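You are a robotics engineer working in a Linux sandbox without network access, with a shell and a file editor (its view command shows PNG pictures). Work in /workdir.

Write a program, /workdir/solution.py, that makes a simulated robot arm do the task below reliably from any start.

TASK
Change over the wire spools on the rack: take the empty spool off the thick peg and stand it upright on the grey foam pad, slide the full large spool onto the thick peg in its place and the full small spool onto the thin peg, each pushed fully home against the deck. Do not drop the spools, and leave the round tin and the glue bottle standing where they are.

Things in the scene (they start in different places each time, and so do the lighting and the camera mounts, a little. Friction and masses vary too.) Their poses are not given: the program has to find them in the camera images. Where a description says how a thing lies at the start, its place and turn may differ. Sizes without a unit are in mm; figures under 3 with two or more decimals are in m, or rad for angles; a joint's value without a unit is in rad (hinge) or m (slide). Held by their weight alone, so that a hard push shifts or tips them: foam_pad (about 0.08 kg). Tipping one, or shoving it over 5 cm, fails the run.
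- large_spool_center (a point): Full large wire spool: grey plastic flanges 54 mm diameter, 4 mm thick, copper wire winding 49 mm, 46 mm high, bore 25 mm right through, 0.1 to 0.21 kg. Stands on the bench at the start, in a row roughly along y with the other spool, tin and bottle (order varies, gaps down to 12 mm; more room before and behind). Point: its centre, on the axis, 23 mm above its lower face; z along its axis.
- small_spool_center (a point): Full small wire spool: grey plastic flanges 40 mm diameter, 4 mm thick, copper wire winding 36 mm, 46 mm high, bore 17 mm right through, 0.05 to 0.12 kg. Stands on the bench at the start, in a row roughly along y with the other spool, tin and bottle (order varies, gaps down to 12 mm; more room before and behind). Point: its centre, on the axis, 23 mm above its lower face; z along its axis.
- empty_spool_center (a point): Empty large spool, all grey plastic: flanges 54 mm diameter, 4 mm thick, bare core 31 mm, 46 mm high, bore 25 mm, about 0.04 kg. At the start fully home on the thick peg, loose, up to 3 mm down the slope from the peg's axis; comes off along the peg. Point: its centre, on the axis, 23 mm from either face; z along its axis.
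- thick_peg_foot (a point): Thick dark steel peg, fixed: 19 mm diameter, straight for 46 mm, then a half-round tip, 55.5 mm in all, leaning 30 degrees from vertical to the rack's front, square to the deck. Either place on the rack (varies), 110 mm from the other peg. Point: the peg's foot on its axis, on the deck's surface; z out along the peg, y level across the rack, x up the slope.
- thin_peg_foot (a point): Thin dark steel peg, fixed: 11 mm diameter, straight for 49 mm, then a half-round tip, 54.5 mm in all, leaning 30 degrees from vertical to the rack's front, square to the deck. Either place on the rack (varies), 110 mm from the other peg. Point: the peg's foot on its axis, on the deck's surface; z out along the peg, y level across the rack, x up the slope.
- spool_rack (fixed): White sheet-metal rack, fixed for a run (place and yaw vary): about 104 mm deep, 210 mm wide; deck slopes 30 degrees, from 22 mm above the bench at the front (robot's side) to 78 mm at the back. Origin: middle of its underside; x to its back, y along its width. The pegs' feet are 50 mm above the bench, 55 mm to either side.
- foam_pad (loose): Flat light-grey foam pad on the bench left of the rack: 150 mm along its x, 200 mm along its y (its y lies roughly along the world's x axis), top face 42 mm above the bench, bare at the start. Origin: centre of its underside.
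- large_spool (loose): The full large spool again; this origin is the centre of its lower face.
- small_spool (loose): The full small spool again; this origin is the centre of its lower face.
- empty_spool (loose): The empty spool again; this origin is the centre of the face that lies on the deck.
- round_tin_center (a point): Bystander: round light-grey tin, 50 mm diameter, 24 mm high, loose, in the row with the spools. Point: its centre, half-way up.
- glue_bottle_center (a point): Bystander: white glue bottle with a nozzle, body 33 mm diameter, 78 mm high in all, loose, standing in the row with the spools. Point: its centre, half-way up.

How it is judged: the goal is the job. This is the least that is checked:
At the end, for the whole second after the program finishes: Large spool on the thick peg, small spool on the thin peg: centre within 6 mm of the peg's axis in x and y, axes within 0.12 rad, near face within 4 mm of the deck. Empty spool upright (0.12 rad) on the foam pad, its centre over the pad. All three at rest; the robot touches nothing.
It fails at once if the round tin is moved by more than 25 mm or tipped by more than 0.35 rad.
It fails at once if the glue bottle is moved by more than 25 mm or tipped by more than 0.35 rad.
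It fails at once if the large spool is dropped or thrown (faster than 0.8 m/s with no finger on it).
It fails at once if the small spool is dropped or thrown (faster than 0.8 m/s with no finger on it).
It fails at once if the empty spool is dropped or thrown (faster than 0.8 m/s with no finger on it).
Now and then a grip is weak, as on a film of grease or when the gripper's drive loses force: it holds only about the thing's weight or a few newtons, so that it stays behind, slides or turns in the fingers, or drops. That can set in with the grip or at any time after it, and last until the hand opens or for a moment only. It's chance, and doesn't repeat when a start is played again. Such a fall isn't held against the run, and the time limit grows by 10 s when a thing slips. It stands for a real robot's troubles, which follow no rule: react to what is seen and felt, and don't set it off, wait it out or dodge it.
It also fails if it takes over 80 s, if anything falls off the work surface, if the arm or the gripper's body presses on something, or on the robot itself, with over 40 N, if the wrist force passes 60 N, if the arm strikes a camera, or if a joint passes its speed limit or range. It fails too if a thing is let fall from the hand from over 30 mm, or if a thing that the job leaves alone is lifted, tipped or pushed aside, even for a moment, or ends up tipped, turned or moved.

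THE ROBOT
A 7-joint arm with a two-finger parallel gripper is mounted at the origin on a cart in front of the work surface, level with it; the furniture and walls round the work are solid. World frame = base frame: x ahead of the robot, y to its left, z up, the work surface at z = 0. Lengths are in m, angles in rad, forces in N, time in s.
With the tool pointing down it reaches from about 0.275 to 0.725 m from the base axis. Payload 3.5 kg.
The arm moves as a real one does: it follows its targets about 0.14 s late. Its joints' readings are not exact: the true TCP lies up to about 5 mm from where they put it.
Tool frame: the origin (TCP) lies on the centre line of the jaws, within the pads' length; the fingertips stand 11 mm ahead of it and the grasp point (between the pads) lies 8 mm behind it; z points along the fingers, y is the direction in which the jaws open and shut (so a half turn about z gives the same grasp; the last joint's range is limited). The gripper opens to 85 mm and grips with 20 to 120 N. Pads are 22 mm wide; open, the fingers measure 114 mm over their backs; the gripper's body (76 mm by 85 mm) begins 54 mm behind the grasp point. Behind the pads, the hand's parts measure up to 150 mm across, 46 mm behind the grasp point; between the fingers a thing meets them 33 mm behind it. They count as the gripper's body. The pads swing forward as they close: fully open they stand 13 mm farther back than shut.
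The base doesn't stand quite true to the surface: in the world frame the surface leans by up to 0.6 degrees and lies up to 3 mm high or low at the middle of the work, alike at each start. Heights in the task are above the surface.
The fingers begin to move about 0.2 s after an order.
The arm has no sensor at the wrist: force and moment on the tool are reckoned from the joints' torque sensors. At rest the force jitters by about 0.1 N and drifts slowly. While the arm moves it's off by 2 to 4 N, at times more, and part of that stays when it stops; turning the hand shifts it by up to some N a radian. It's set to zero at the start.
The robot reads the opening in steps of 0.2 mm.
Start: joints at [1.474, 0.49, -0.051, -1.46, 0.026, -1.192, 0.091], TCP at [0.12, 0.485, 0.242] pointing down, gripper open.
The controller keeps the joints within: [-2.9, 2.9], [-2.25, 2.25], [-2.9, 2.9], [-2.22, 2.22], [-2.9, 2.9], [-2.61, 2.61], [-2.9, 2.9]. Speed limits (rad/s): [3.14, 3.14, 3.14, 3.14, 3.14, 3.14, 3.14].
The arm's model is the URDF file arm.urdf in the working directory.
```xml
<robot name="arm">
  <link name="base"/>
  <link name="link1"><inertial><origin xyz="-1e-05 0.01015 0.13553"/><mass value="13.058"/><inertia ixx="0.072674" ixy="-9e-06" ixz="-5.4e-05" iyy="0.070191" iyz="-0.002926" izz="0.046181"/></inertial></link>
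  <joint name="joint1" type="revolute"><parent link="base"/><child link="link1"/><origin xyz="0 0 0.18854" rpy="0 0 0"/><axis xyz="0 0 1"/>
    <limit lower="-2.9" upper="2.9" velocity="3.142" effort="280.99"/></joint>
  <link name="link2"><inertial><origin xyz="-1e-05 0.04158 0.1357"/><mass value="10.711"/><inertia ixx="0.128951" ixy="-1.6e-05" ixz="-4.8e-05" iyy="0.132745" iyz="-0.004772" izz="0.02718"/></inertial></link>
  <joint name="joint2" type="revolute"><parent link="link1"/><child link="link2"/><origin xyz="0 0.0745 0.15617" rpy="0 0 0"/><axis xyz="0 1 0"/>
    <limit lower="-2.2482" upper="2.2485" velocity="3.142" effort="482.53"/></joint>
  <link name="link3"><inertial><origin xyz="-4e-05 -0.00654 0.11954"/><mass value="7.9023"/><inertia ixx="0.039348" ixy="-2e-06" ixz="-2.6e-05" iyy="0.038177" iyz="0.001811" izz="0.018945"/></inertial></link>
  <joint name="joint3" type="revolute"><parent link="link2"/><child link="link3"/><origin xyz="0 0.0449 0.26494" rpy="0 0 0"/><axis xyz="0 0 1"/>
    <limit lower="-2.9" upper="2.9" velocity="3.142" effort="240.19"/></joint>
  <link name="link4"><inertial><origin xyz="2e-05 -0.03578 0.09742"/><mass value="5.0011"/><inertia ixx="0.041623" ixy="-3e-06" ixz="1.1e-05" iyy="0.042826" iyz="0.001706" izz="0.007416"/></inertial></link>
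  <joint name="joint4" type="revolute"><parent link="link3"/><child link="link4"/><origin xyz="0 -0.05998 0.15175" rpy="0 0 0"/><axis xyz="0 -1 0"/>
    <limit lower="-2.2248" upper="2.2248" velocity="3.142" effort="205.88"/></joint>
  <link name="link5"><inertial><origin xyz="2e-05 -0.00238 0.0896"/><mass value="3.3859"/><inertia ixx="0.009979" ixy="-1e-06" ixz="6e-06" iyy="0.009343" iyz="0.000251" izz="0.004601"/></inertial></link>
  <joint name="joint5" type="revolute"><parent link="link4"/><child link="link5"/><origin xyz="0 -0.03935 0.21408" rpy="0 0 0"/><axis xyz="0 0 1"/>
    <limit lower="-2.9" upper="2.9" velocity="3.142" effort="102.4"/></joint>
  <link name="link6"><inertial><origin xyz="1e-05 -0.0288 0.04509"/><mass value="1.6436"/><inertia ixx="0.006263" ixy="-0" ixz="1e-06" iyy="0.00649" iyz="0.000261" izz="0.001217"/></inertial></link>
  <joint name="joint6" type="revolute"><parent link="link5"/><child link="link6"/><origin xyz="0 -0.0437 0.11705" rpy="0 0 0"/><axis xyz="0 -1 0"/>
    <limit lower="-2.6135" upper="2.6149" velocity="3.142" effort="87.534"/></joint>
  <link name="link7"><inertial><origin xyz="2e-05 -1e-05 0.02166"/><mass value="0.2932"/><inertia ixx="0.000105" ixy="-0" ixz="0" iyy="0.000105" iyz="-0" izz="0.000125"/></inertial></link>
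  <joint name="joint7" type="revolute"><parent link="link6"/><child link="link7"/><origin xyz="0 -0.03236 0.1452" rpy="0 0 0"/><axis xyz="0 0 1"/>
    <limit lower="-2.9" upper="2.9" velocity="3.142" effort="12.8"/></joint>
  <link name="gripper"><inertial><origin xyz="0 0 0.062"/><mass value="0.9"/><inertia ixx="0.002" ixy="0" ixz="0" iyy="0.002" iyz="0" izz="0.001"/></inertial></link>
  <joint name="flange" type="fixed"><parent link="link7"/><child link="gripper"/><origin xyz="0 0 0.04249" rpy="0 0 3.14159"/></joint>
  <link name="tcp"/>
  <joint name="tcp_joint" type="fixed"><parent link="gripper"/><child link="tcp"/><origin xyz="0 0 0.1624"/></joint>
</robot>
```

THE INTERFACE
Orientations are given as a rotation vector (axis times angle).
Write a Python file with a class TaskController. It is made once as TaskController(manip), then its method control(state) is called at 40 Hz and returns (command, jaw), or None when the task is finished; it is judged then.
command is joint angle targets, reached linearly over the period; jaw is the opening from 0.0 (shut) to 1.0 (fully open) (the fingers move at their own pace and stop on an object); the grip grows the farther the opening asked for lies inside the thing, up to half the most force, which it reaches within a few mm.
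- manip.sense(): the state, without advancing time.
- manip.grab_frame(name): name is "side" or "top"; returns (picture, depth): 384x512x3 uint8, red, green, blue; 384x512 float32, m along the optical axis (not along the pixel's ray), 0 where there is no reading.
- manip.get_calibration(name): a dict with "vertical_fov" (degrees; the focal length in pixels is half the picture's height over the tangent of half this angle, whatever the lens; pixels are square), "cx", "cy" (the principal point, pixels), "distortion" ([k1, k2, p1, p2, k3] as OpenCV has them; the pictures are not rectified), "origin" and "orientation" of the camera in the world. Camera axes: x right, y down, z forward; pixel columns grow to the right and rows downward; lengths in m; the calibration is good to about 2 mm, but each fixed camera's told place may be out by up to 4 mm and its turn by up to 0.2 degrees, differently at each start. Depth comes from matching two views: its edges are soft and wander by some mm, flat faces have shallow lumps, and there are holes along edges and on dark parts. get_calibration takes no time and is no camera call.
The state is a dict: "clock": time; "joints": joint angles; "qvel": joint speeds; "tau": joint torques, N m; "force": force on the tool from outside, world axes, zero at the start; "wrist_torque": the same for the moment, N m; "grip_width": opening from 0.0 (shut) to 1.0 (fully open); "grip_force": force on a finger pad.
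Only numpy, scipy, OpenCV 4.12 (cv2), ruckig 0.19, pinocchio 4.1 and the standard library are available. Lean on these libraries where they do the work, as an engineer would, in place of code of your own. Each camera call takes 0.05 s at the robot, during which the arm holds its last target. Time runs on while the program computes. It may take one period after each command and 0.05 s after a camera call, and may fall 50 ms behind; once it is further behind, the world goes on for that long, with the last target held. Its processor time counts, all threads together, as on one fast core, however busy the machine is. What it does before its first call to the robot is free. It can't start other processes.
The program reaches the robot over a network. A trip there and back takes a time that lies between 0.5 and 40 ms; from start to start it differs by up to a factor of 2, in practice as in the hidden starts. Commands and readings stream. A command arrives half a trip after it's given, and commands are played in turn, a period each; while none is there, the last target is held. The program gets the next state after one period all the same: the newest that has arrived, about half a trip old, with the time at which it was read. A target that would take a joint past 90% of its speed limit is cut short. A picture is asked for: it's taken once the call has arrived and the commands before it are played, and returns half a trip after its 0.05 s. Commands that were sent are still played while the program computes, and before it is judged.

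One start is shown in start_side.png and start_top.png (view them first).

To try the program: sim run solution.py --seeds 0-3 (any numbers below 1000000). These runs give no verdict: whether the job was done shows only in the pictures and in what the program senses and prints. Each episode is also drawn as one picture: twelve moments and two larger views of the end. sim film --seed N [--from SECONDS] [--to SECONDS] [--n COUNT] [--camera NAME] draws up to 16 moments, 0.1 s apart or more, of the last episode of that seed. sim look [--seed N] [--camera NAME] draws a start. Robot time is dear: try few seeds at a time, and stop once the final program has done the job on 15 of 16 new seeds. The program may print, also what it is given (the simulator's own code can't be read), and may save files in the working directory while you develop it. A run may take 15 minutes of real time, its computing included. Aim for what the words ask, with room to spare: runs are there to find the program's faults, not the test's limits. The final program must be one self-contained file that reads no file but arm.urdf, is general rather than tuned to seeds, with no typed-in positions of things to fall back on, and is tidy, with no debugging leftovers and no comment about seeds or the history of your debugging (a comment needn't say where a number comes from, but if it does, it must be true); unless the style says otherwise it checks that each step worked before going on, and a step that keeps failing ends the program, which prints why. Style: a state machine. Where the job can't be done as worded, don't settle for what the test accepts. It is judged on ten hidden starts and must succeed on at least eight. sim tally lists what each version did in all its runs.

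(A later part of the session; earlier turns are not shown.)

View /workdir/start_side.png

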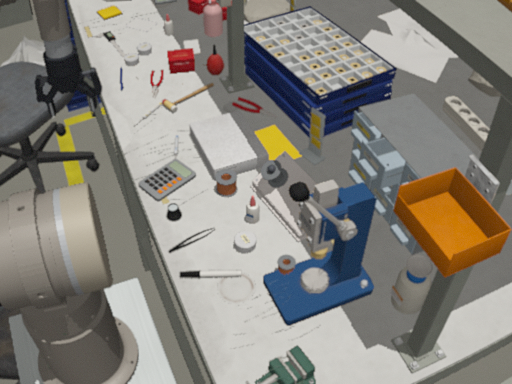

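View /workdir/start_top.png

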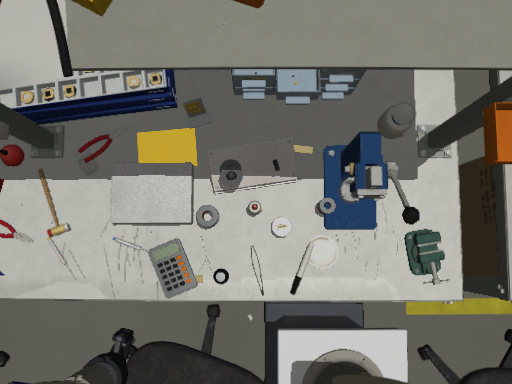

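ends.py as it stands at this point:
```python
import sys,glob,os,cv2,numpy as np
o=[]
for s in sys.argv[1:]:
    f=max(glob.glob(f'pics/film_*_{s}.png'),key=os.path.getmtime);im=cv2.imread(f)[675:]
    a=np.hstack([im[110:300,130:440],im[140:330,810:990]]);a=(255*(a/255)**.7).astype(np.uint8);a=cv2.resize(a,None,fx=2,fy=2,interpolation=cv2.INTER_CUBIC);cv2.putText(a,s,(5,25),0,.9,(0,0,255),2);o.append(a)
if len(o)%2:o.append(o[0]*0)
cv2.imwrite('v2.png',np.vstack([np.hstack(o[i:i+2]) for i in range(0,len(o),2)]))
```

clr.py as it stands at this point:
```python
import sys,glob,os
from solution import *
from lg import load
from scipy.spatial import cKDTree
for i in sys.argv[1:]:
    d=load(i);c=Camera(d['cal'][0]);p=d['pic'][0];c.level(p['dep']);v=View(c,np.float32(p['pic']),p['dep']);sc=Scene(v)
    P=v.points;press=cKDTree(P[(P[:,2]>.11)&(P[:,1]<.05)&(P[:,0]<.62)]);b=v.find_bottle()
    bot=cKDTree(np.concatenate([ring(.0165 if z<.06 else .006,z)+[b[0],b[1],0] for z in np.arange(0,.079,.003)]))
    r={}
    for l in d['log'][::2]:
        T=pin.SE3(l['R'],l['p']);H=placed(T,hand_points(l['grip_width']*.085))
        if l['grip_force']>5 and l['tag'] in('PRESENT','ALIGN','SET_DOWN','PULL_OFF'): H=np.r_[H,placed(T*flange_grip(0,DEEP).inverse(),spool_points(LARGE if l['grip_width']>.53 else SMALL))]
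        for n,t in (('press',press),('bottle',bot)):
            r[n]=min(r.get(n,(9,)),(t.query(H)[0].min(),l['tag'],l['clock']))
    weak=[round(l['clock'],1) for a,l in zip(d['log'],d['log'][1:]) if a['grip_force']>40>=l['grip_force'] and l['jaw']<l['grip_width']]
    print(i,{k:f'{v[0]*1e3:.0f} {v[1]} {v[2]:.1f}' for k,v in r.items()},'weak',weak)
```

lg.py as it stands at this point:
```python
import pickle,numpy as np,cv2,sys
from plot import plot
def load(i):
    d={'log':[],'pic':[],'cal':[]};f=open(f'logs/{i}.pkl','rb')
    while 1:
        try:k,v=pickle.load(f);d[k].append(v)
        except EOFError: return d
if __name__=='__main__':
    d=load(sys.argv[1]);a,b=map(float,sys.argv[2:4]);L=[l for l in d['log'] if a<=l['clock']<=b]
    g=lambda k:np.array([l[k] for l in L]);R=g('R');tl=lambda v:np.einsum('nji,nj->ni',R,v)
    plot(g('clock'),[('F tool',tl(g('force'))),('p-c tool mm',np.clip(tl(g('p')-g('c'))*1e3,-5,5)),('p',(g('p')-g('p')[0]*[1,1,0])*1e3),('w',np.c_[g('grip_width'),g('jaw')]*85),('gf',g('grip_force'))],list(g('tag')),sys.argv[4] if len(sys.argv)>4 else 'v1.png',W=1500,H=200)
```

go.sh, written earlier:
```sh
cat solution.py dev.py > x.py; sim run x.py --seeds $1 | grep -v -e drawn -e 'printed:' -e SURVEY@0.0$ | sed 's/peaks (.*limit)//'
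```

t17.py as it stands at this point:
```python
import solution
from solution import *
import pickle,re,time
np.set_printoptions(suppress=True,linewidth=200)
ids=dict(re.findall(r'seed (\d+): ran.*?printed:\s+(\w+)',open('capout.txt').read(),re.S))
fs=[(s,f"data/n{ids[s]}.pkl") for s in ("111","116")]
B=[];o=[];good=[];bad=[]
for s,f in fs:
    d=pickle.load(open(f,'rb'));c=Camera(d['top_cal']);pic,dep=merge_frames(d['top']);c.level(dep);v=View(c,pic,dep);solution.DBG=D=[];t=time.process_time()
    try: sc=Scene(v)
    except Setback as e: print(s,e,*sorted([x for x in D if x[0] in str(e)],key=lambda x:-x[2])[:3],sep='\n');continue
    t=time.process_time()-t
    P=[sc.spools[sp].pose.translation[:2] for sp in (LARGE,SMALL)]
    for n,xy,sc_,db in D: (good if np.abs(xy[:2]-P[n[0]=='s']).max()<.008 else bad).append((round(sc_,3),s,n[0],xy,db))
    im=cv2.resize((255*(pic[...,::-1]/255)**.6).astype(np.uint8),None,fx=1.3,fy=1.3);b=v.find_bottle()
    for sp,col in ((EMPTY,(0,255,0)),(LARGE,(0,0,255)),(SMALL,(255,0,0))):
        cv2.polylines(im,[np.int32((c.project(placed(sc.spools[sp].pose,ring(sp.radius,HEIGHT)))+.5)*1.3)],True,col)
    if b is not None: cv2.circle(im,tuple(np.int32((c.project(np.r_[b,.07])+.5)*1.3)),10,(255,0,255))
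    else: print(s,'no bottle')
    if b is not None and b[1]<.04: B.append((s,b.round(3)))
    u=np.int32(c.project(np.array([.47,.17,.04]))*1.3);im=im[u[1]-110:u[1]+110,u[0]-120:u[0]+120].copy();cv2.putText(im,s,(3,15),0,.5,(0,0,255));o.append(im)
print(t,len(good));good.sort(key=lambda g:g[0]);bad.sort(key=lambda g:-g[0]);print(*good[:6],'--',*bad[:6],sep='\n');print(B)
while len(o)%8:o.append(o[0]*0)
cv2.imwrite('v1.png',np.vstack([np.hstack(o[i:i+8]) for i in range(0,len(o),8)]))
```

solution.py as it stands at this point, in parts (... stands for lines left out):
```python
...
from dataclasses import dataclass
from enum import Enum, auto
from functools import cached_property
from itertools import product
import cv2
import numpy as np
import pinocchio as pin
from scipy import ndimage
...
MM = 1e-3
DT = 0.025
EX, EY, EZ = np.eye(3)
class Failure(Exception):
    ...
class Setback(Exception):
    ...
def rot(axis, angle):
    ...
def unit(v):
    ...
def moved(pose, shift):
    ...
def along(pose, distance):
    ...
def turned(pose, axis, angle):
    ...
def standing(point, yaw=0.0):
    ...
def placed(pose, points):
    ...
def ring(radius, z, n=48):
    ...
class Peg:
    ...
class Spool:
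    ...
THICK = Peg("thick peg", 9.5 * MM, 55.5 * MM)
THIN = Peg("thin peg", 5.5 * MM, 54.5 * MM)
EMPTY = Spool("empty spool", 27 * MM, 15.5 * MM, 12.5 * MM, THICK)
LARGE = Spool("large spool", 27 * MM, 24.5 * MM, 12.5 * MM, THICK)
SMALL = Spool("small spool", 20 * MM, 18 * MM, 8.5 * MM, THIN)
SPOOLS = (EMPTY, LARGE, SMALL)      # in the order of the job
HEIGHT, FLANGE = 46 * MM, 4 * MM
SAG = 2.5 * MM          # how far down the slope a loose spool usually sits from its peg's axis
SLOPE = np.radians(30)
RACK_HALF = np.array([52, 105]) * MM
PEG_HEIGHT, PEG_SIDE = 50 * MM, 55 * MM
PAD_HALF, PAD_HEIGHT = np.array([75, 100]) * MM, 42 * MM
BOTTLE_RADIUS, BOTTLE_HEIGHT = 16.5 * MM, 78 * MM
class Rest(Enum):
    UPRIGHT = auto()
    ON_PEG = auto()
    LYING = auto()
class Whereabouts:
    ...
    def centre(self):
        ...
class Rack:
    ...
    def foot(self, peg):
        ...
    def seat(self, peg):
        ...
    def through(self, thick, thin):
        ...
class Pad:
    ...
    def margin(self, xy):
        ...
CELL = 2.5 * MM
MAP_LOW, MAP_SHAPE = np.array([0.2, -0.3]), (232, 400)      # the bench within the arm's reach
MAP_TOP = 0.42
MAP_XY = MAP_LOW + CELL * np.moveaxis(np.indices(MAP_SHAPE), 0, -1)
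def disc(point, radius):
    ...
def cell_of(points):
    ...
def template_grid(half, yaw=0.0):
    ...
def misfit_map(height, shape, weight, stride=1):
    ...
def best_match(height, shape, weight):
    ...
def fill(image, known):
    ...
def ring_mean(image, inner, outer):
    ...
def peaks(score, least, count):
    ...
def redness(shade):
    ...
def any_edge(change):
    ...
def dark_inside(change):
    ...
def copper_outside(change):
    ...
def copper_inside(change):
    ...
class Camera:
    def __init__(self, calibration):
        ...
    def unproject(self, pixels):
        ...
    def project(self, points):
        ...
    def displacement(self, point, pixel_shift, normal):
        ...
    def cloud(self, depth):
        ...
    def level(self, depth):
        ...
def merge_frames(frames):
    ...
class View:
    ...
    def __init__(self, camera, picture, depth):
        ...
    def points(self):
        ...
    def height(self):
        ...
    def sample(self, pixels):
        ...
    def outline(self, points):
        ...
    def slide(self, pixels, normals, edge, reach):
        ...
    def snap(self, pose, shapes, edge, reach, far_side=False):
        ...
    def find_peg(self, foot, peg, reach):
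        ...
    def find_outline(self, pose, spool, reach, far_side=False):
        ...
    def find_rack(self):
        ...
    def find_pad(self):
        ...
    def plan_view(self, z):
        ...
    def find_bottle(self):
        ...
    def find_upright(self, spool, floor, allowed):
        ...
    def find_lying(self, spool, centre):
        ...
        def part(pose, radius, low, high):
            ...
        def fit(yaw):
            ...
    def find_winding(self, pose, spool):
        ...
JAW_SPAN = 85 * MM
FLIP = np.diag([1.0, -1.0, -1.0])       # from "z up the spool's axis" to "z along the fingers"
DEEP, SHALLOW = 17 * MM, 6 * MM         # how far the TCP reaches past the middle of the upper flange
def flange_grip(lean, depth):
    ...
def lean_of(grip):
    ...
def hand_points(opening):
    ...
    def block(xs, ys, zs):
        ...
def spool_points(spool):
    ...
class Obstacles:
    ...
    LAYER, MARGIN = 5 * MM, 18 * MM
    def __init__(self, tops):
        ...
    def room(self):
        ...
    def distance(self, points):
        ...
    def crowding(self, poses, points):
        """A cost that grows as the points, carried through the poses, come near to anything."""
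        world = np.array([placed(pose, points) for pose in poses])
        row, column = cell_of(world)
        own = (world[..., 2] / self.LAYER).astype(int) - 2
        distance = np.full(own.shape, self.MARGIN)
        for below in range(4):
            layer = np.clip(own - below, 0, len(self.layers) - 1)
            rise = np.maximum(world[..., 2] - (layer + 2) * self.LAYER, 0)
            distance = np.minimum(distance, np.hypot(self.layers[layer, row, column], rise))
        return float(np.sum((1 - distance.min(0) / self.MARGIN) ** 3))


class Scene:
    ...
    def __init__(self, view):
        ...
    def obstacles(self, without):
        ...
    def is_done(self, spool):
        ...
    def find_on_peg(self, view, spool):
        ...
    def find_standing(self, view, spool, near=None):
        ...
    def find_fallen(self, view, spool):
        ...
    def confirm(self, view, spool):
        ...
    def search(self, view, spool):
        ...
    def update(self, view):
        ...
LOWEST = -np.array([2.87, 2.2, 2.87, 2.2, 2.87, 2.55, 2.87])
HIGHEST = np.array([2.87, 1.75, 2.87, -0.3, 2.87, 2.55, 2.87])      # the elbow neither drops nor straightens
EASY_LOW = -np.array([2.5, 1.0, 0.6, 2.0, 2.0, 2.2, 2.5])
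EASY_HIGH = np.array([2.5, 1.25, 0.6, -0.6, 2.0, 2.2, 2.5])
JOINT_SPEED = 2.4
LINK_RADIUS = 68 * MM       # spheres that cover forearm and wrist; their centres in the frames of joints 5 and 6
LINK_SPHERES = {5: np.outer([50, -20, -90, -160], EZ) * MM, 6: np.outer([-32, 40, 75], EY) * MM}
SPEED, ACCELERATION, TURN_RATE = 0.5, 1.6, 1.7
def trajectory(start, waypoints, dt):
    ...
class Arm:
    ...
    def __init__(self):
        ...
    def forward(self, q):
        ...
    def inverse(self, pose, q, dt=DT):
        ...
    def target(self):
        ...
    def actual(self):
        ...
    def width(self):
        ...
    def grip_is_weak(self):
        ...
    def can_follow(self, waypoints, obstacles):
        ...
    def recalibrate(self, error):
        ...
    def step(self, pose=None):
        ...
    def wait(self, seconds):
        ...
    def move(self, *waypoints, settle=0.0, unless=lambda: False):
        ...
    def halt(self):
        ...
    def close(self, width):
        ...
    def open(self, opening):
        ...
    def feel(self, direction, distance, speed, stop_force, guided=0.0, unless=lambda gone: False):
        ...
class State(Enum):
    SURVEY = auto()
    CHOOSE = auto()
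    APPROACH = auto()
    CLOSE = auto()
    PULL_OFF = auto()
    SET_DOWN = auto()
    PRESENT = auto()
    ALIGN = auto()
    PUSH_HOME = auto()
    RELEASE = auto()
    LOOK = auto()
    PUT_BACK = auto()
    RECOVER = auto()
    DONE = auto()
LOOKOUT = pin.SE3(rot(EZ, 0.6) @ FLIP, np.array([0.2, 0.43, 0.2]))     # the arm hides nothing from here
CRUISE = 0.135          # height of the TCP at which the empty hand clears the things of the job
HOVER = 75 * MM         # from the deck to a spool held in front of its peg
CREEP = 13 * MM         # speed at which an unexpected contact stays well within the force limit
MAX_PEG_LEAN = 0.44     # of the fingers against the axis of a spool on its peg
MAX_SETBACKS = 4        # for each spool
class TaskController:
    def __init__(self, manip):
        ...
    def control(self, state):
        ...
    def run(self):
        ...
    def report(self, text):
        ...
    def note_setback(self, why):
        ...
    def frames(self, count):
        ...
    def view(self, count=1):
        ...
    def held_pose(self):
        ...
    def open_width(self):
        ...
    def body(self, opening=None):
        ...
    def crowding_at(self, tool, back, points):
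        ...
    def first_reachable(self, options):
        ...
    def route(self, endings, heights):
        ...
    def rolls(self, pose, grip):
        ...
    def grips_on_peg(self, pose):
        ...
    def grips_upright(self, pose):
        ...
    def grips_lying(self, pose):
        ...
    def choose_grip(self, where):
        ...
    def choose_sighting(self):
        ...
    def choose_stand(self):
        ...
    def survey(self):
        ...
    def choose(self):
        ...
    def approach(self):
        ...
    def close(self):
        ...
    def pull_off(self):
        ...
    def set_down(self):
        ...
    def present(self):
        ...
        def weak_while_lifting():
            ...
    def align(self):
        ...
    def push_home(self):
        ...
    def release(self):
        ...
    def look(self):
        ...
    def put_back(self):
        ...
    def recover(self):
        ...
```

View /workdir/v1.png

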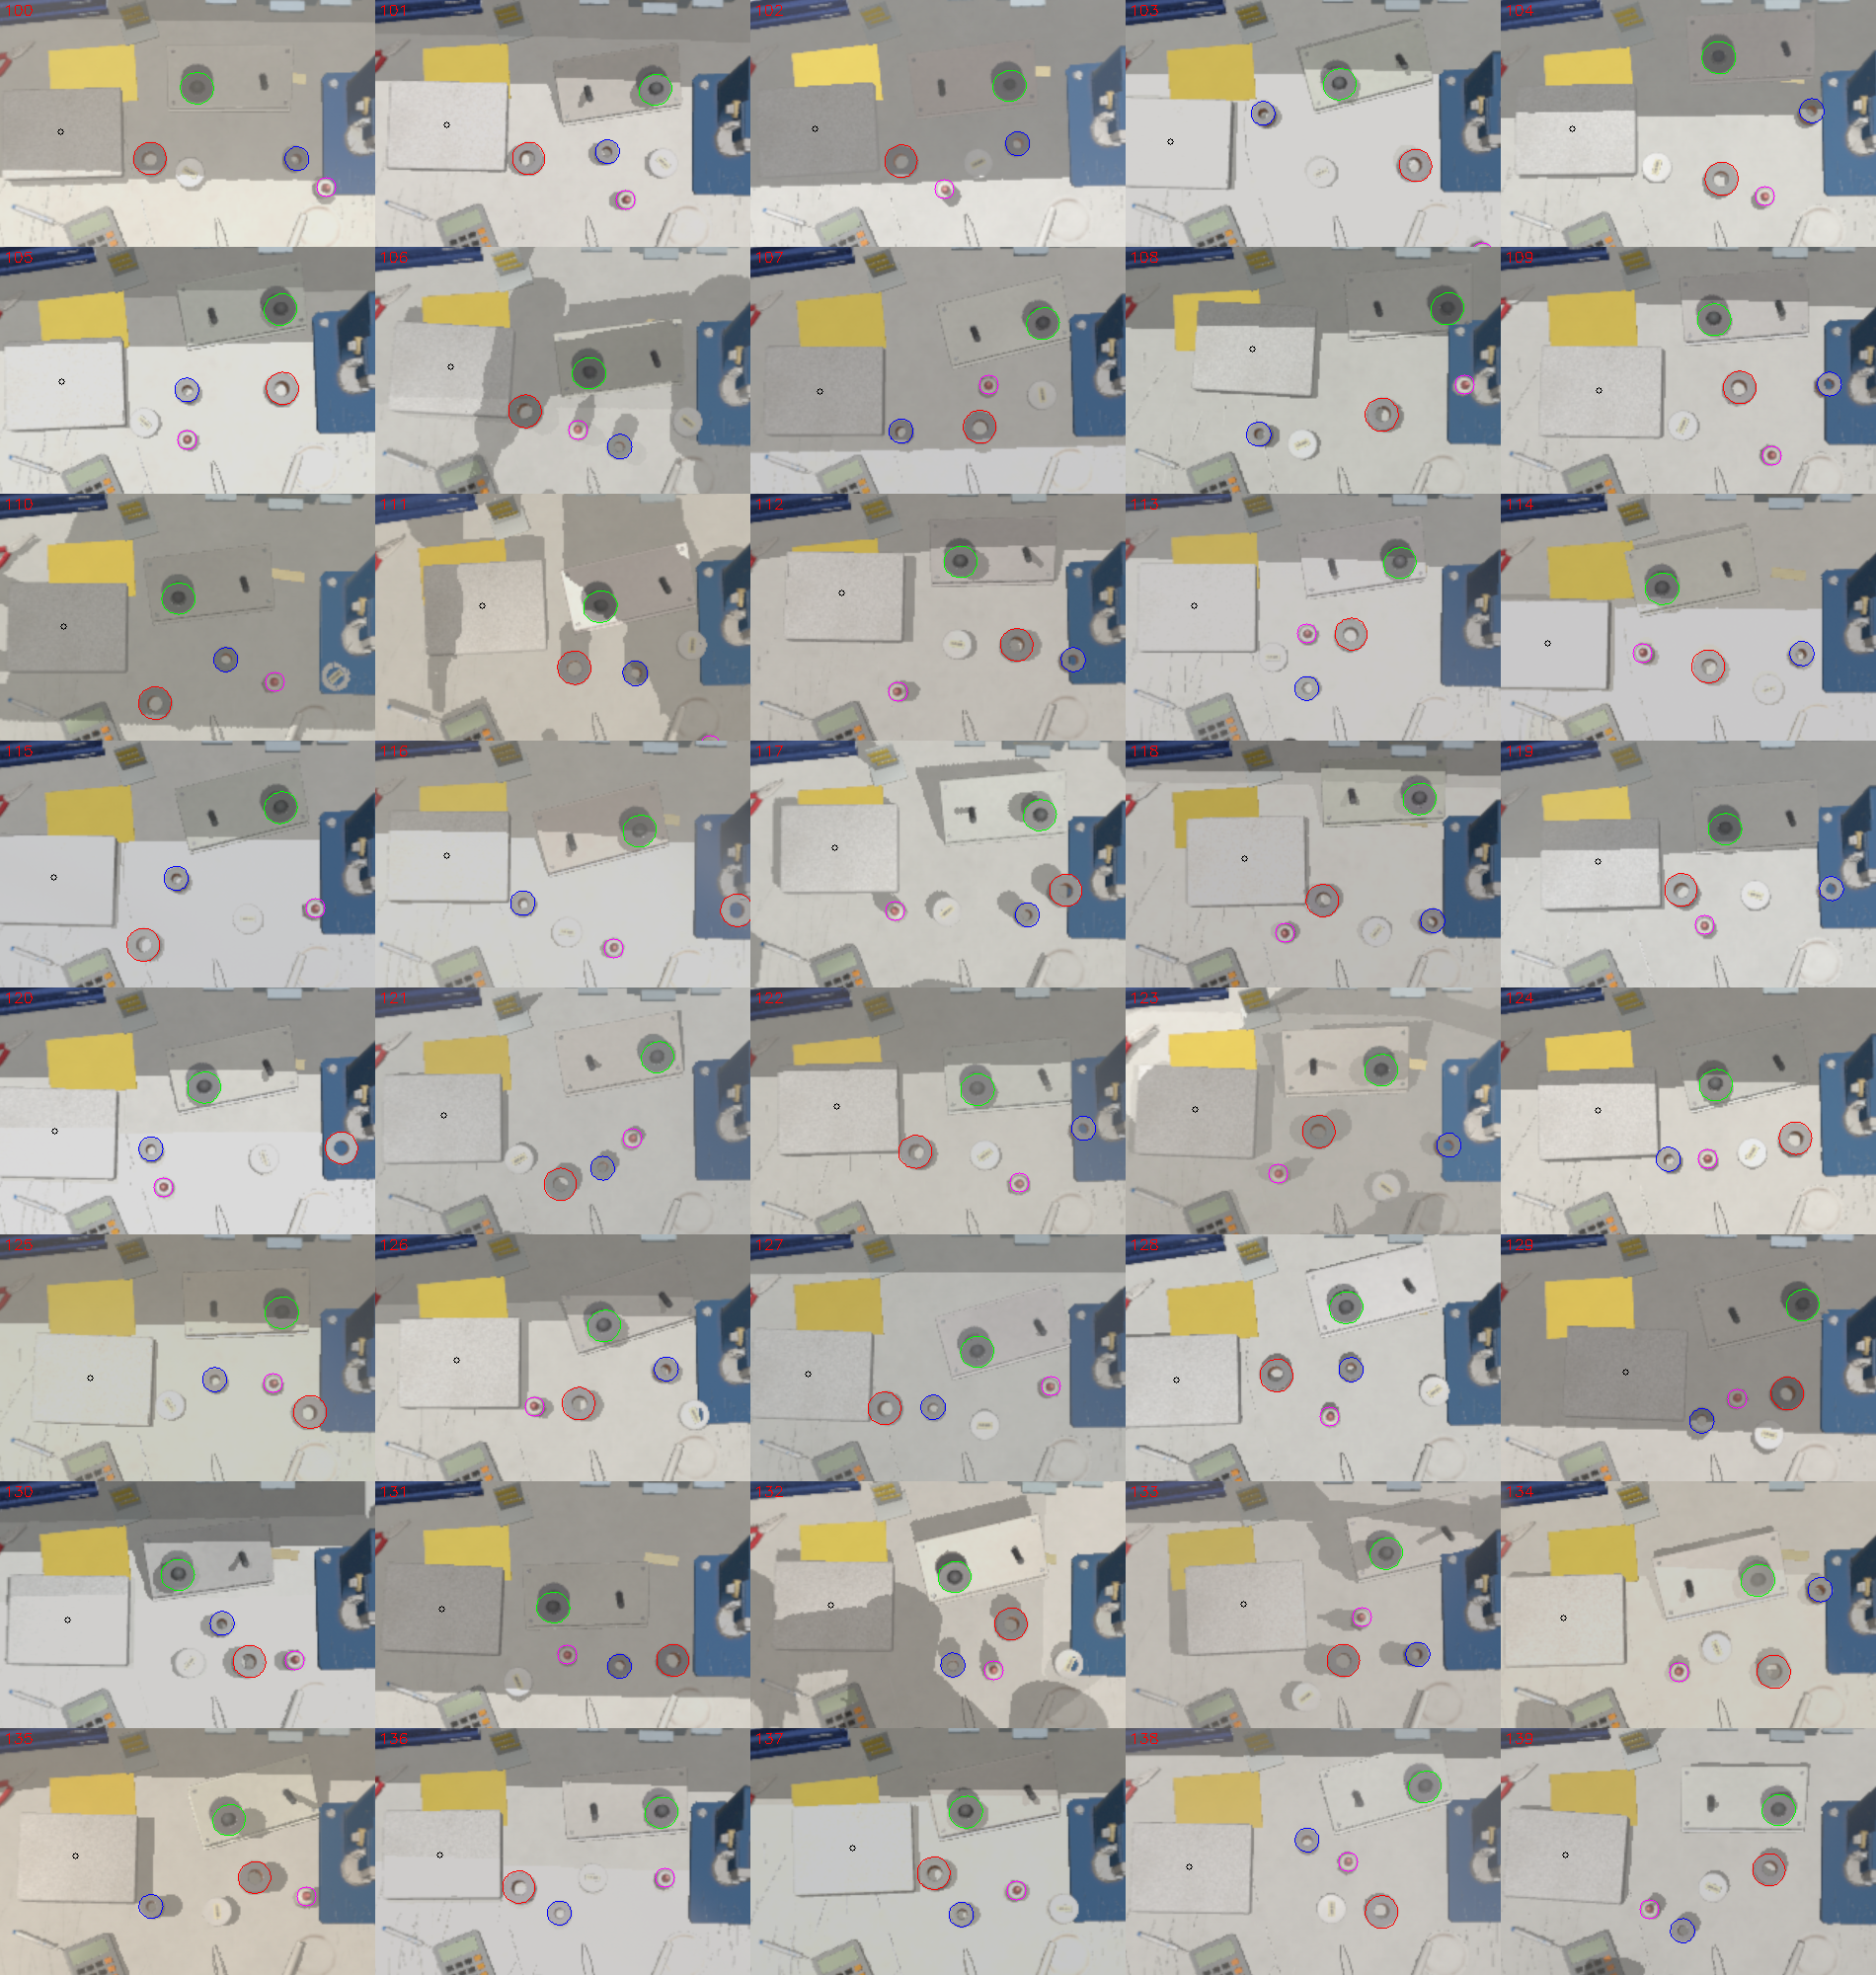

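```bash
cd /workdir && cp solution.py sol_v3.py && sh go.sh 109,116,120,122 2>&1 | cut -c1-700
```

```text
seed 109: ran (43.28 s, 2.13 s of it while the program computed)
  : {'wrist_N': 20.88, 'joint_speed': 0.67}
    id a7ae_0
     CHOOSE@1.4 <empty spool ON_PEG [0.611 0.229 0.048] yaw 6 lean 0 z 27> APPROACH@1.5 CLOSE@3.9 <recal [ 0.9 -7.7 -0. ]> PULL_OFF@5.0 <gone 64.1/75 False> <stand [0.46  0.402 0.042] 96> SET_DOWN@6.5 <gone 26.3/39 True> LOOK@11.9 <recal [-4.3 -0.5 -0. ]>
     CHOOSE@13.4 <large spool UPRIGHT [0.484 0.182 0.   ] yaw -0 lean 0 z 27> APPROACH@14.0 CLOSE@16.2 <roll 0 side -0> PRESENT@17.0 <seen [0.5 0.5 0. ] 0.1deg> <recal [-0.1  0.5 -0. ]> ALIGN@18.5 PUSH_HOME@18.9 <gone 70.5/81 True> RELEASE@24.8 <seen [-0.5 -0.1  0. ] -0.6deg>
     CHOOSE@25.8 <small spool UPRIGHT [0.492 0.034 0.   ] yaw 90 lean 25 z 39> APPROACH@25.9 CLOSE@28.5 <roll 0 side -0> PRESENT@29.3 <seen [2.9 0.3 0. ] 0.3deg> <recal [-0.   0.3  0. ]> ALIGN@32.1 PUSH_HOME@33.0 <gone 69.3/81 True> RELEASE@38.8 LOOK@39.7
     42.0 s  done: both full spools are home and the empty one stands on the pad
     CHOOSE@41.7 DONE@42.0
seed 116: ran (52.57 s, 2.58 s of it while the program computed)
  : {'wrist_N': 24.15, 'joint_speed': 0.64}
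    id 0953_0
     CHOOSE@1.8 <empty spool ON_PEG [0.583 0.152 0.049] yaw 16 lean 0 z 27> APPROACH@1.8 CLOSE@4.3 <recal [-0.5  1.8  0. ]> PULL_OFF@5.5 <gone 62.2/75 False> <stand [0.505 0.447 0.042] 106> SET_DOWN@7.0 <gone 23.5/39 True> LOOK@11.9 <recal [-2.2 -0.6 -0. ]>
     CHOOSE@13.6 <large spool UPRIGHT [ 0.441 -0.019  0.   ] yaw 120 lean 46 z 40> APPROACH@14.2 CLOSE@16.9 <stand [0.475 0.1   0.   ] 120> SET_DOWN@17.7 <gone 29.3/39 True> LOOK@23.0 <recal [-1.5 -0.8 -0. ]>
     CHOOSE@25.2 <large spool UPRIGHT [0.475 0.097 0.   ] yaw 60 lean 0 z 27> APPROACH@25.7 CLOSE@28.0 <roll 0 side 0> PRESENT@28.8 <seen [-1.2  0.6  0. ] 0.3deg> <recal [-0.2  0.5  0. ]> ALIGN@30.6 PUSH_HOME@31.1 <gone 70.3/81 True> RELEASE@36.9 <seen [-1.2 -0.2  0. ] -0.1deg>
     CHOOSE@38.0 <small spool UPRIGHT [0.445 0.332 0.   ] yaw 45 lean 0 z 27> APPROACH@38.1 CLOSE@39.5 <roll 0 side 0> PRESENT@40.3 <seen [-1.3 -1.2  0. ] 0.4deg> <recal [ 0.3 -1.1 -0. ]> ALIGN@41.9 PUSH_HOME@42.3 <gone 71.5/81 True> RELEASE@48.4 LOOK@49.3
     51.2 s  done: both full spools are home and the empty one stands on the pad
     CHOOSE@50.9 DONE@51.2
seed 120: ran (48.02 s, 2.6 s of it while the program computed)
  : {'wrist_N': 20.77, 'joint_speed': 0.61}
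    id f6a7_0
     CHOOSE@2.0 <empty spool ON_PEG [0.567 0.245 0.049] yaw 12 lean 0 z 27> APPROACH@2.1 CLOSE@4.4 <recal [ 1.2 -5.6 -0. ]> PULL_OFF@5.5 <gone 64.1/75 False> <stand [0.466 0.476 0.042] 102> SET_DOWN@7.0 <gone 25.2/39 True> LOOK@12.3 <recal [-3.4 -0.7 -0. ]>
     CHOOSE@13.9 <large spool UPRIGHT [0.447 0.012 0.   ] yaw 135 lean 25 z 39> APPROACH@14.3 CLOSE@17.0 <roll 0 side 0> PRESENT@17.8 <seen [-1.7 -0.3  0. ] -0.1deg> <recal [ 0.1 -0.3 -0. ]> ALIGN@21.4 PUSH_HOME@22.3 <gone 70.3/81 True> RELEASE@28.3 <seen None> LOOK@29.3
     33.7 s  setback in PUT_BACK (small spool): the grip is weak
     CHOOSE@30.9 <small spool UPRIGHT [0.449 0.329 0.   ] yaw 30 lean 0 z 27> APPROACH@31.2 CLOSE@32.9 PUT_BACK@33.7 CLOSE@34.3 <roll 0 side 0> PRESENT@35.1 <seen [-2.2  1.1  0. ] 0.5deg> <recal [-0.2  1.1  0. ]> ALIGN@36.8 PUSH_HOME@37.2 <gone 73.0/81 True> RELEASE@43.5 LOOK@44.4
     46.7 s  done: both full spools are home and the empty one stands on the pad
     CHOOSE@46.4 DONE@46.7
seed 122: ran (44.87 s, 2.2 s of it while the program computed)
  : {'wrist_N': 23.26, 'joint_speed': 0.69}
    id 8c11_0
     CHOOSE@1.6 <empty spool ON_PEG [0.562 0.205 0.048] yaw 4 lean 0 z 27> APPROACH@1.6 CLOSE@4.0 <recal [ 0.2 -3.3 -0. ]> PULL_OFF@5.1 <gone 64.2/75 False> <stand [0.51  0.422 0.042] 94> SET_DOWN@6.6 <gone 24.7/39 True> LOOK@11.8 <recal [-6.2 -0.4 -0. ]>
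     CHOOSE@13.3 <large spool UPRIGHT [0.446 0.307 0.   ] yaw 30 lean 0 z 27> APPROACH@13.8 CLOSE@15.6 <roll 0 side 0> PRESENT@16.4 <seen [-1.5  0.2  0. ] -0.2deg> <recal [-0.   0.2  0. ]> ALIGN@18.0 PUSH_HOME@18.4 <gone 71.3/81 True> RELEASE@24.4 <seen [-1.5  0.1  0. ] -0.3deg>
     29.5 s  setback in PUT_BACK (small spool): the grip is weak
     CHOOSE@25.5 <small spool UPRIGHT [0.478 0.03  0.   ] yaw 105 lean 25 z 39> APPROACH@25.6 CLOSE@28.3 <roll 26 side 55> PRESENT@29.2 PUT_BACK@29.5 CLOSE@30.1 <roll 26 side 55> PRESENT@30.9 <seen [-2.6  0.8  0. ] 0.5deg> <recal [-0.3  0.7 -0.2]> ALIGN@33.5 PUSH_HOME@34.4 <gone 71.5/81 True> RELEASE@40.5 LOOK@41.4
     43.5 s  done: both full spools are home and the empty one stands on the pad
     CHOOSE@43.2 DONE@43.5
4 run
```

```bash
cd /workdir && python3 ends.py 109 116 120 122 && python3 clr.py a7ae_0 0953_0 f6a7_0 8c11_0; sim film --seed 116 --from 15.5 --to 21 --n 12 | tail -2
```

View /workdir/v2.png

```text
a7ae_0 {'press': '28 PRESENT 31.9', 'bottle': '68 APPROACH 28.5'} weak []
0953_0 {'press': '2 SET_DOWN 18.4', 'bottle': '31 SET_DOWN 22.6'} weak [7.2]
f6a7_0 {'press': '35 CLOSE 17.7', 'bottle': '25 PRESENT 35.3'} weak []
8c11_0 {'press': '21 LOOK 41.7', 'bottle': '52 PRESENT 32.5'} weak [29.2]
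picture: /workdir/pics/part_2_116.png
```

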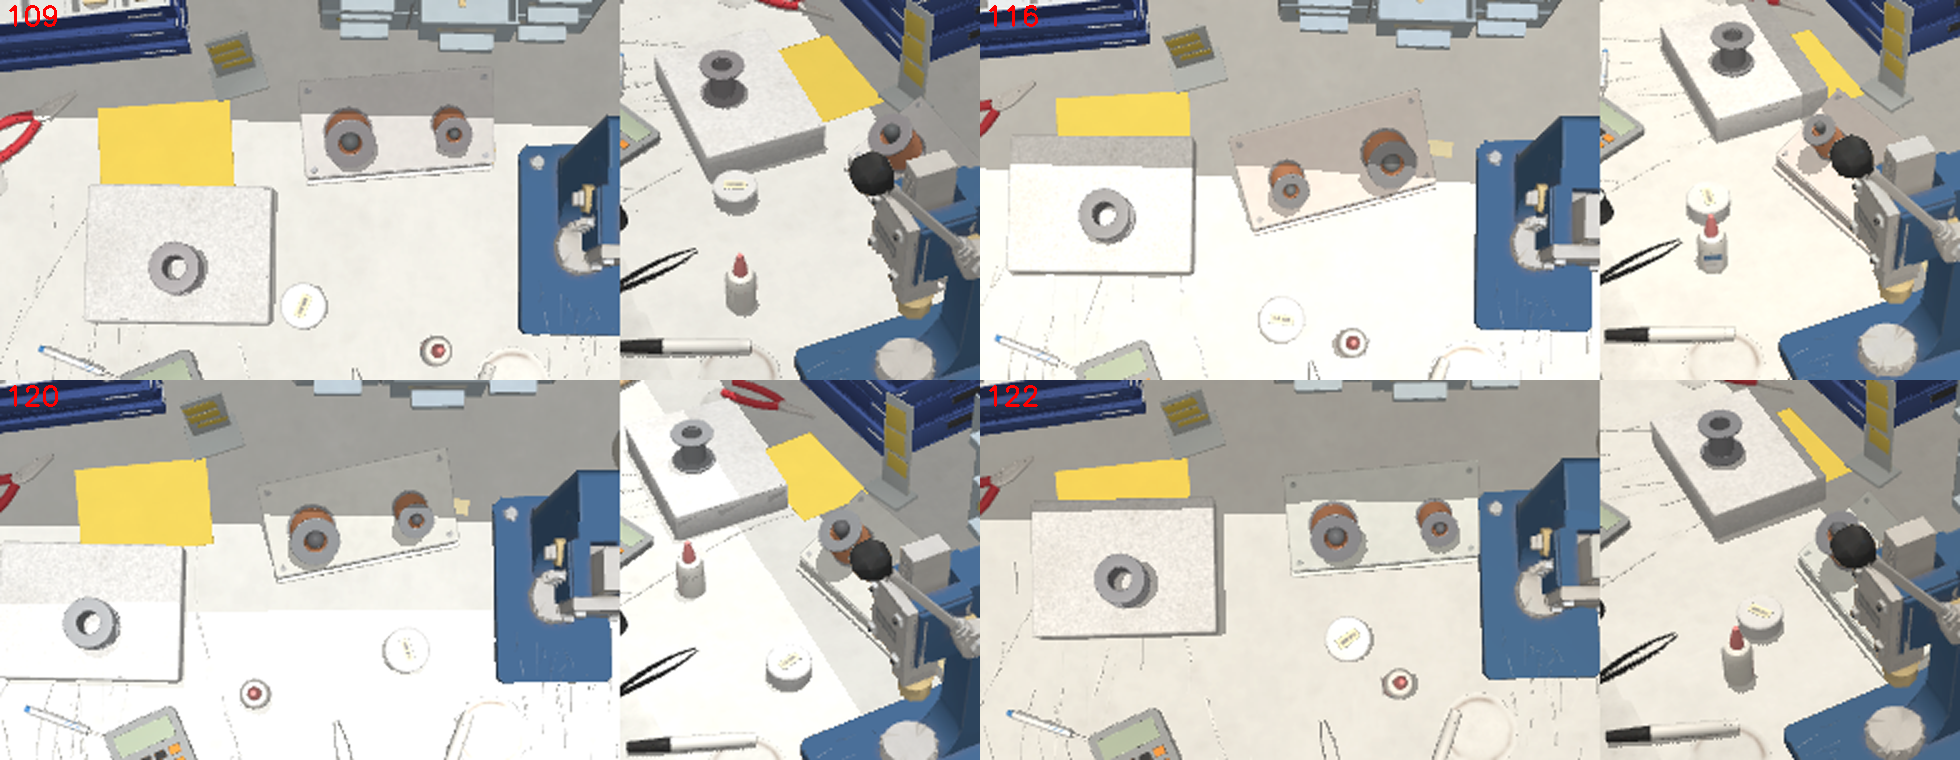

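```bash
cd /workdir && python3 lg.py 0953_0 16 22
```

View /workdir/pics/part_2_116.png

View /workdir/v1.png

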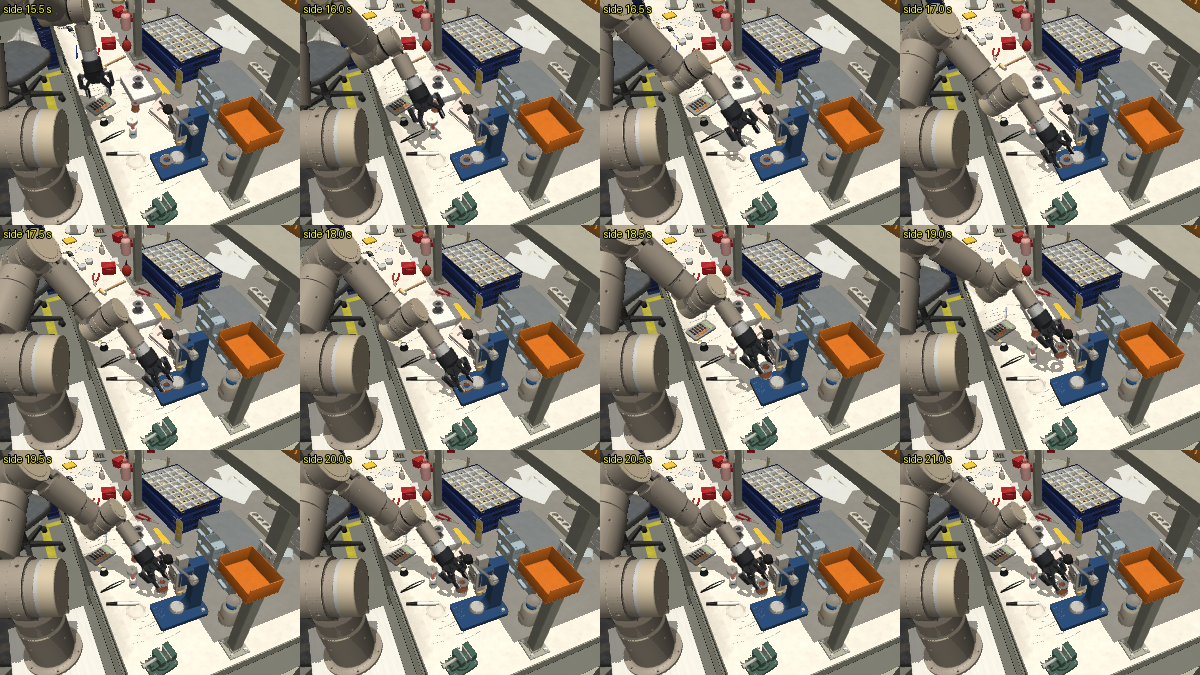

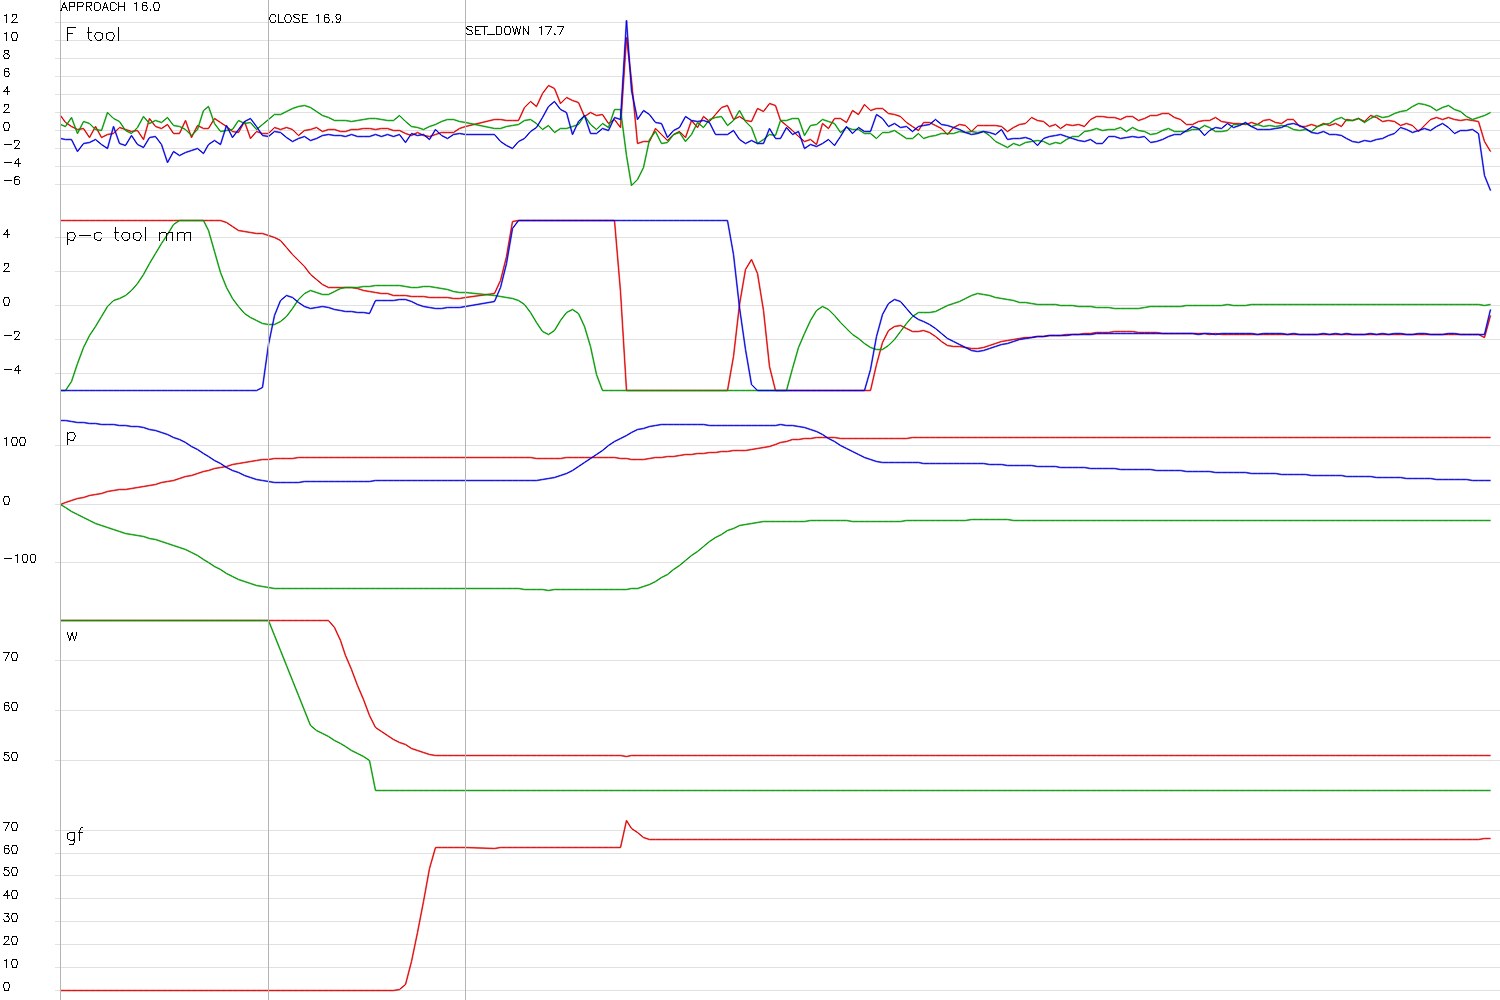

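```bash
cd /workdir && cat > t17.py <<'E'
from solution import *
import pickle,glob,re,sys
from scipy.spatial import cKDTree
np.set_printoptions(precision=3,suppress=True)
ids={s:i for s,i in re.findall(r'seed (\d+): ran.*?printed:\s+(\w+)',open('capout.txt').read(),re.S)}
def drive(c,g):
    for _ in g: c.arm.state['joints']=c.arm.q
d=pickle.load(open(f'data/n{ids["116"]}.pkl','rb'))
class M:
    i=0
    def get_calibration(s,n): return d['top_cal']
    def grab_frame(s,n): s.i+=1;return d['top'][s.i%6]
c=TaskController(M());c.control(d['st']);sc=c.scene;arm=c.arm;arm.state['grip_force']=60
P=c.view(6).points;press=cKDTree(P[(P[:,2]>.11)&(P[:,1]<.05)&(P[:,0]<.62)])
sp=c.spool=LARGE;c.obstacles=sc.obstacles(sp);drive(c,arm.move(LOOKOUT));drive(c,c.approach());arm.held_width=2*sp.radius;arm.opening=2*sp.radius-.01
t=c.choose_stand()*c.grip
fr=c.first_reachable
def f2(o):
    for cost,w,r in sorted(o,key=lambda x:x[0]):
        print(round(cost,1),w[0].translation-arm.target.translation,len(w),arm.can_follow(w,c.obstacles),round(1e3*min(press.query(placed(p,c.body()))[0].min() for p in trajectory(arm.target,w,.03))))
    return fr(o)
c.first_reachable=f2
c.route([[moved(t,max(.05,CRUISE-t.translation[2])*EZ),moved(t,.03*EZ)]],[.1,CRUISE,.175])
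print(c.obstacles.crowding([arm.target],c.body()))
E
python3 t17.py
```

```text
62.9 [-0.07   0.121  0.135] 3 True 21
63.0 [-0.07   0.121  0.135] 4 True 21
63.8 [0.    0.    0.095] 4 True 2
64.0 [-0.049  0.085  0.095] 3 True 21
64.1 [-0.049  0.085  0.095] 4 True 21
64.7 [0.    0.    0.135] 4 True 1
64.7 [0.   0.   0.06] 4 True 2
65.3 [0.   0.   0.06] 3 True 2
65.8 [0.    0.    0.135] 3 True 1
66.4 [-0.031  0.054  0.06 ] 3 True 21
66.4 [0.    0.    0.095] 3 True 2
66.4 [-0.031  0.054  0.06 ] 4 True 21
49.32053148844
```

```bash
cd /workdir && python3 - <<'E'
s=open('solution.py').read()
s=s.replace('''"""A cost that grows as the points, carried through the poses, come near to anything."""''','''"""A cost that grows as the points, carried through the poses, come near to anything and stay near."""''')
s=s.replace('''        return float(np.sum((1 - distance.min(0) / self.MARGIN) ** 3))
''','''        nearness = (1 - distance / self.MARGIN) ** 3
        return float(np.sum(nearness.max(0) + nearness.mean(0)))
''')
open('solution.py','w').write(s)
E
python3 t17.py; OMP_NUM_THREADS=1 python3 t14.py
```

```text
68.9 [-0.07   0.121  0.135] 4 True 21
69.6 [-0.07   0.121  0.135] 3 True 21
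70.7 [-0.049  0.085  0.095] 4 True 21
71.4 [-0.049  0.085  0.095] 3 True 21
73.2 [-0.031  0.054  0.06 ] 4 True 21
74.4 [-0.031  0.054  0.06 ] 3 True 21
79.2 [0.   0.   0.06] 4 True 2
79.7 [0.    0.    0.095] 4 True 2
81.5 [0.    0.    0.135] 4 True 1
83.1 [0.   0.   0.06] 3 True 2
85.5 [0.    0.    0.135] 3 True 1
85.9 [0.    0.    0.095] 3 True 2
98.64106297688
104 | e 0.0 [y2 l0] 0.0 m60 | l 0.0 [y30 l0] 0.0 in 0.0 | s 0.2 [y90 l7] 2.7 in 0.0 
105 | e 0.0 [y31 l0] 0.0 m61 | l 0.0 [y45 l7] 0.0 in 0.1 | s 0.1 [y15 l0] 0.0 in 0.0 
108 | e 0.0 [y54 l13] 0.4 m58 | l 0.0 [y0 l15] 0.2 in 0.1 | s 0.1 [y45 l0] 0.0 in 0.0 
109 | e 0.0 [y6 l0] 0.0 m60 | l 0.0 [y0 l0] 0.2 in 0.0 | s 4.0 [y90 l25] 20.5 in 0.0 
112 | e 0.0 [y1 l0] 0.0 m61 | l 0.0 [y0 l0] 0.3 in 0.0 | s 0.2 [y105 l15] 2.7 in 0.0 
116 | e 0.0 [y16 l0] 0.0 m60 | l 37.9 [y120 l46] 68.8 regrip [0.475 0.1   0.   ] | s 0.0 [y45 l0] 0.4 in 0.0 
117 | e 0.0 [y29 l0] 0.0 m60 | l 0.0 [y105 l15] 1.8 in 0.3 | s 0.1 [y0 l0] 0.0 in 0.0 
118 | e 0.0 [y26 l0] 0.0 m58 | l 0.0 [y90 l0] 0.3 in 0.0 | s 0.0 [y-75 l0] 1.5 in 0.0 
119 | e 0.0 [y3 l0] 0.0 m59 | l 0.0 [y60 l0] 0.4 in 0.0 | s 1.6 [y120 l25] 15.4 in 0.0 
120 | e 0.0 [y12 l0] 0.0 m63 | l 1.5 [y135 l25] 20.9 in 0.0 | s 0.0 [y30 l0] 0.1 in 0.0 
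122 | e 0.0 [y4 l0] 0.0 m60 | l 0.0 [y30 l0] 0.3 in 0.0 | s 7.7 [y105 l25] 33.0 in 0.0 
123 | e 0.0 [y3 l0] 0.0 m60 | l 0.0 [y0 l0] 0.0 in 0.0 | s 1.1 [y120 l25] 5.8 in 0.0 
125 | e 0.0 [y3 l0] 0.0 m60 | l 0.0 [y-75 l0] 2.2 in 0.0 | s 0.0 [y30 l0] 0.0 in 0.0 
126 | e 0.0 [y17 l0] 0.0 m61 | l 0.0 [y60 l0] 0.3 in 0.0 | s 0.0 [y60 l7] 0.6 in 0.0 
129 | e 0.0 [y38 l13] 0.0 m59 | l 0.0 [y105 l15] 0.0 in 0.1 | s 0.0 [y90 l0] 0.5 in 0.0 
133 | e 0.0 [y15 l0] 0.0 m58 | l 0.0 [y15 l0] 0.0 in 0.0 | s 0.0 [y30 l25] 0.0 in 2.9 
134 | e 0.0 [y12 l0] 0.0 m61 | l 0.0 [y15 l0] 0.0 in 0.0 | s 0.1 [y75 l15] 2.0 in 0.0 
135 | e 0.0 [y17 l0] 0.0 m60 | l 0.0 [y15 l0] 0.1 in 0.0 | s 0.0 [y30 l7] 0.1 in 0.0 
137 | e 0.0 [y11 l0] 0.0 m59 | l 0.1 [y75 l0] 1.4 in 0.0 | s 0.0 [y-15 l0] 0.0 in 0.2 
138 | e 0.0 [y39 l13] 0.0 m61 | l 0.0 [y30 l7] 0.0 in 0.0 | s 0.0 [y15 l0] 0.0 in 0.0
```

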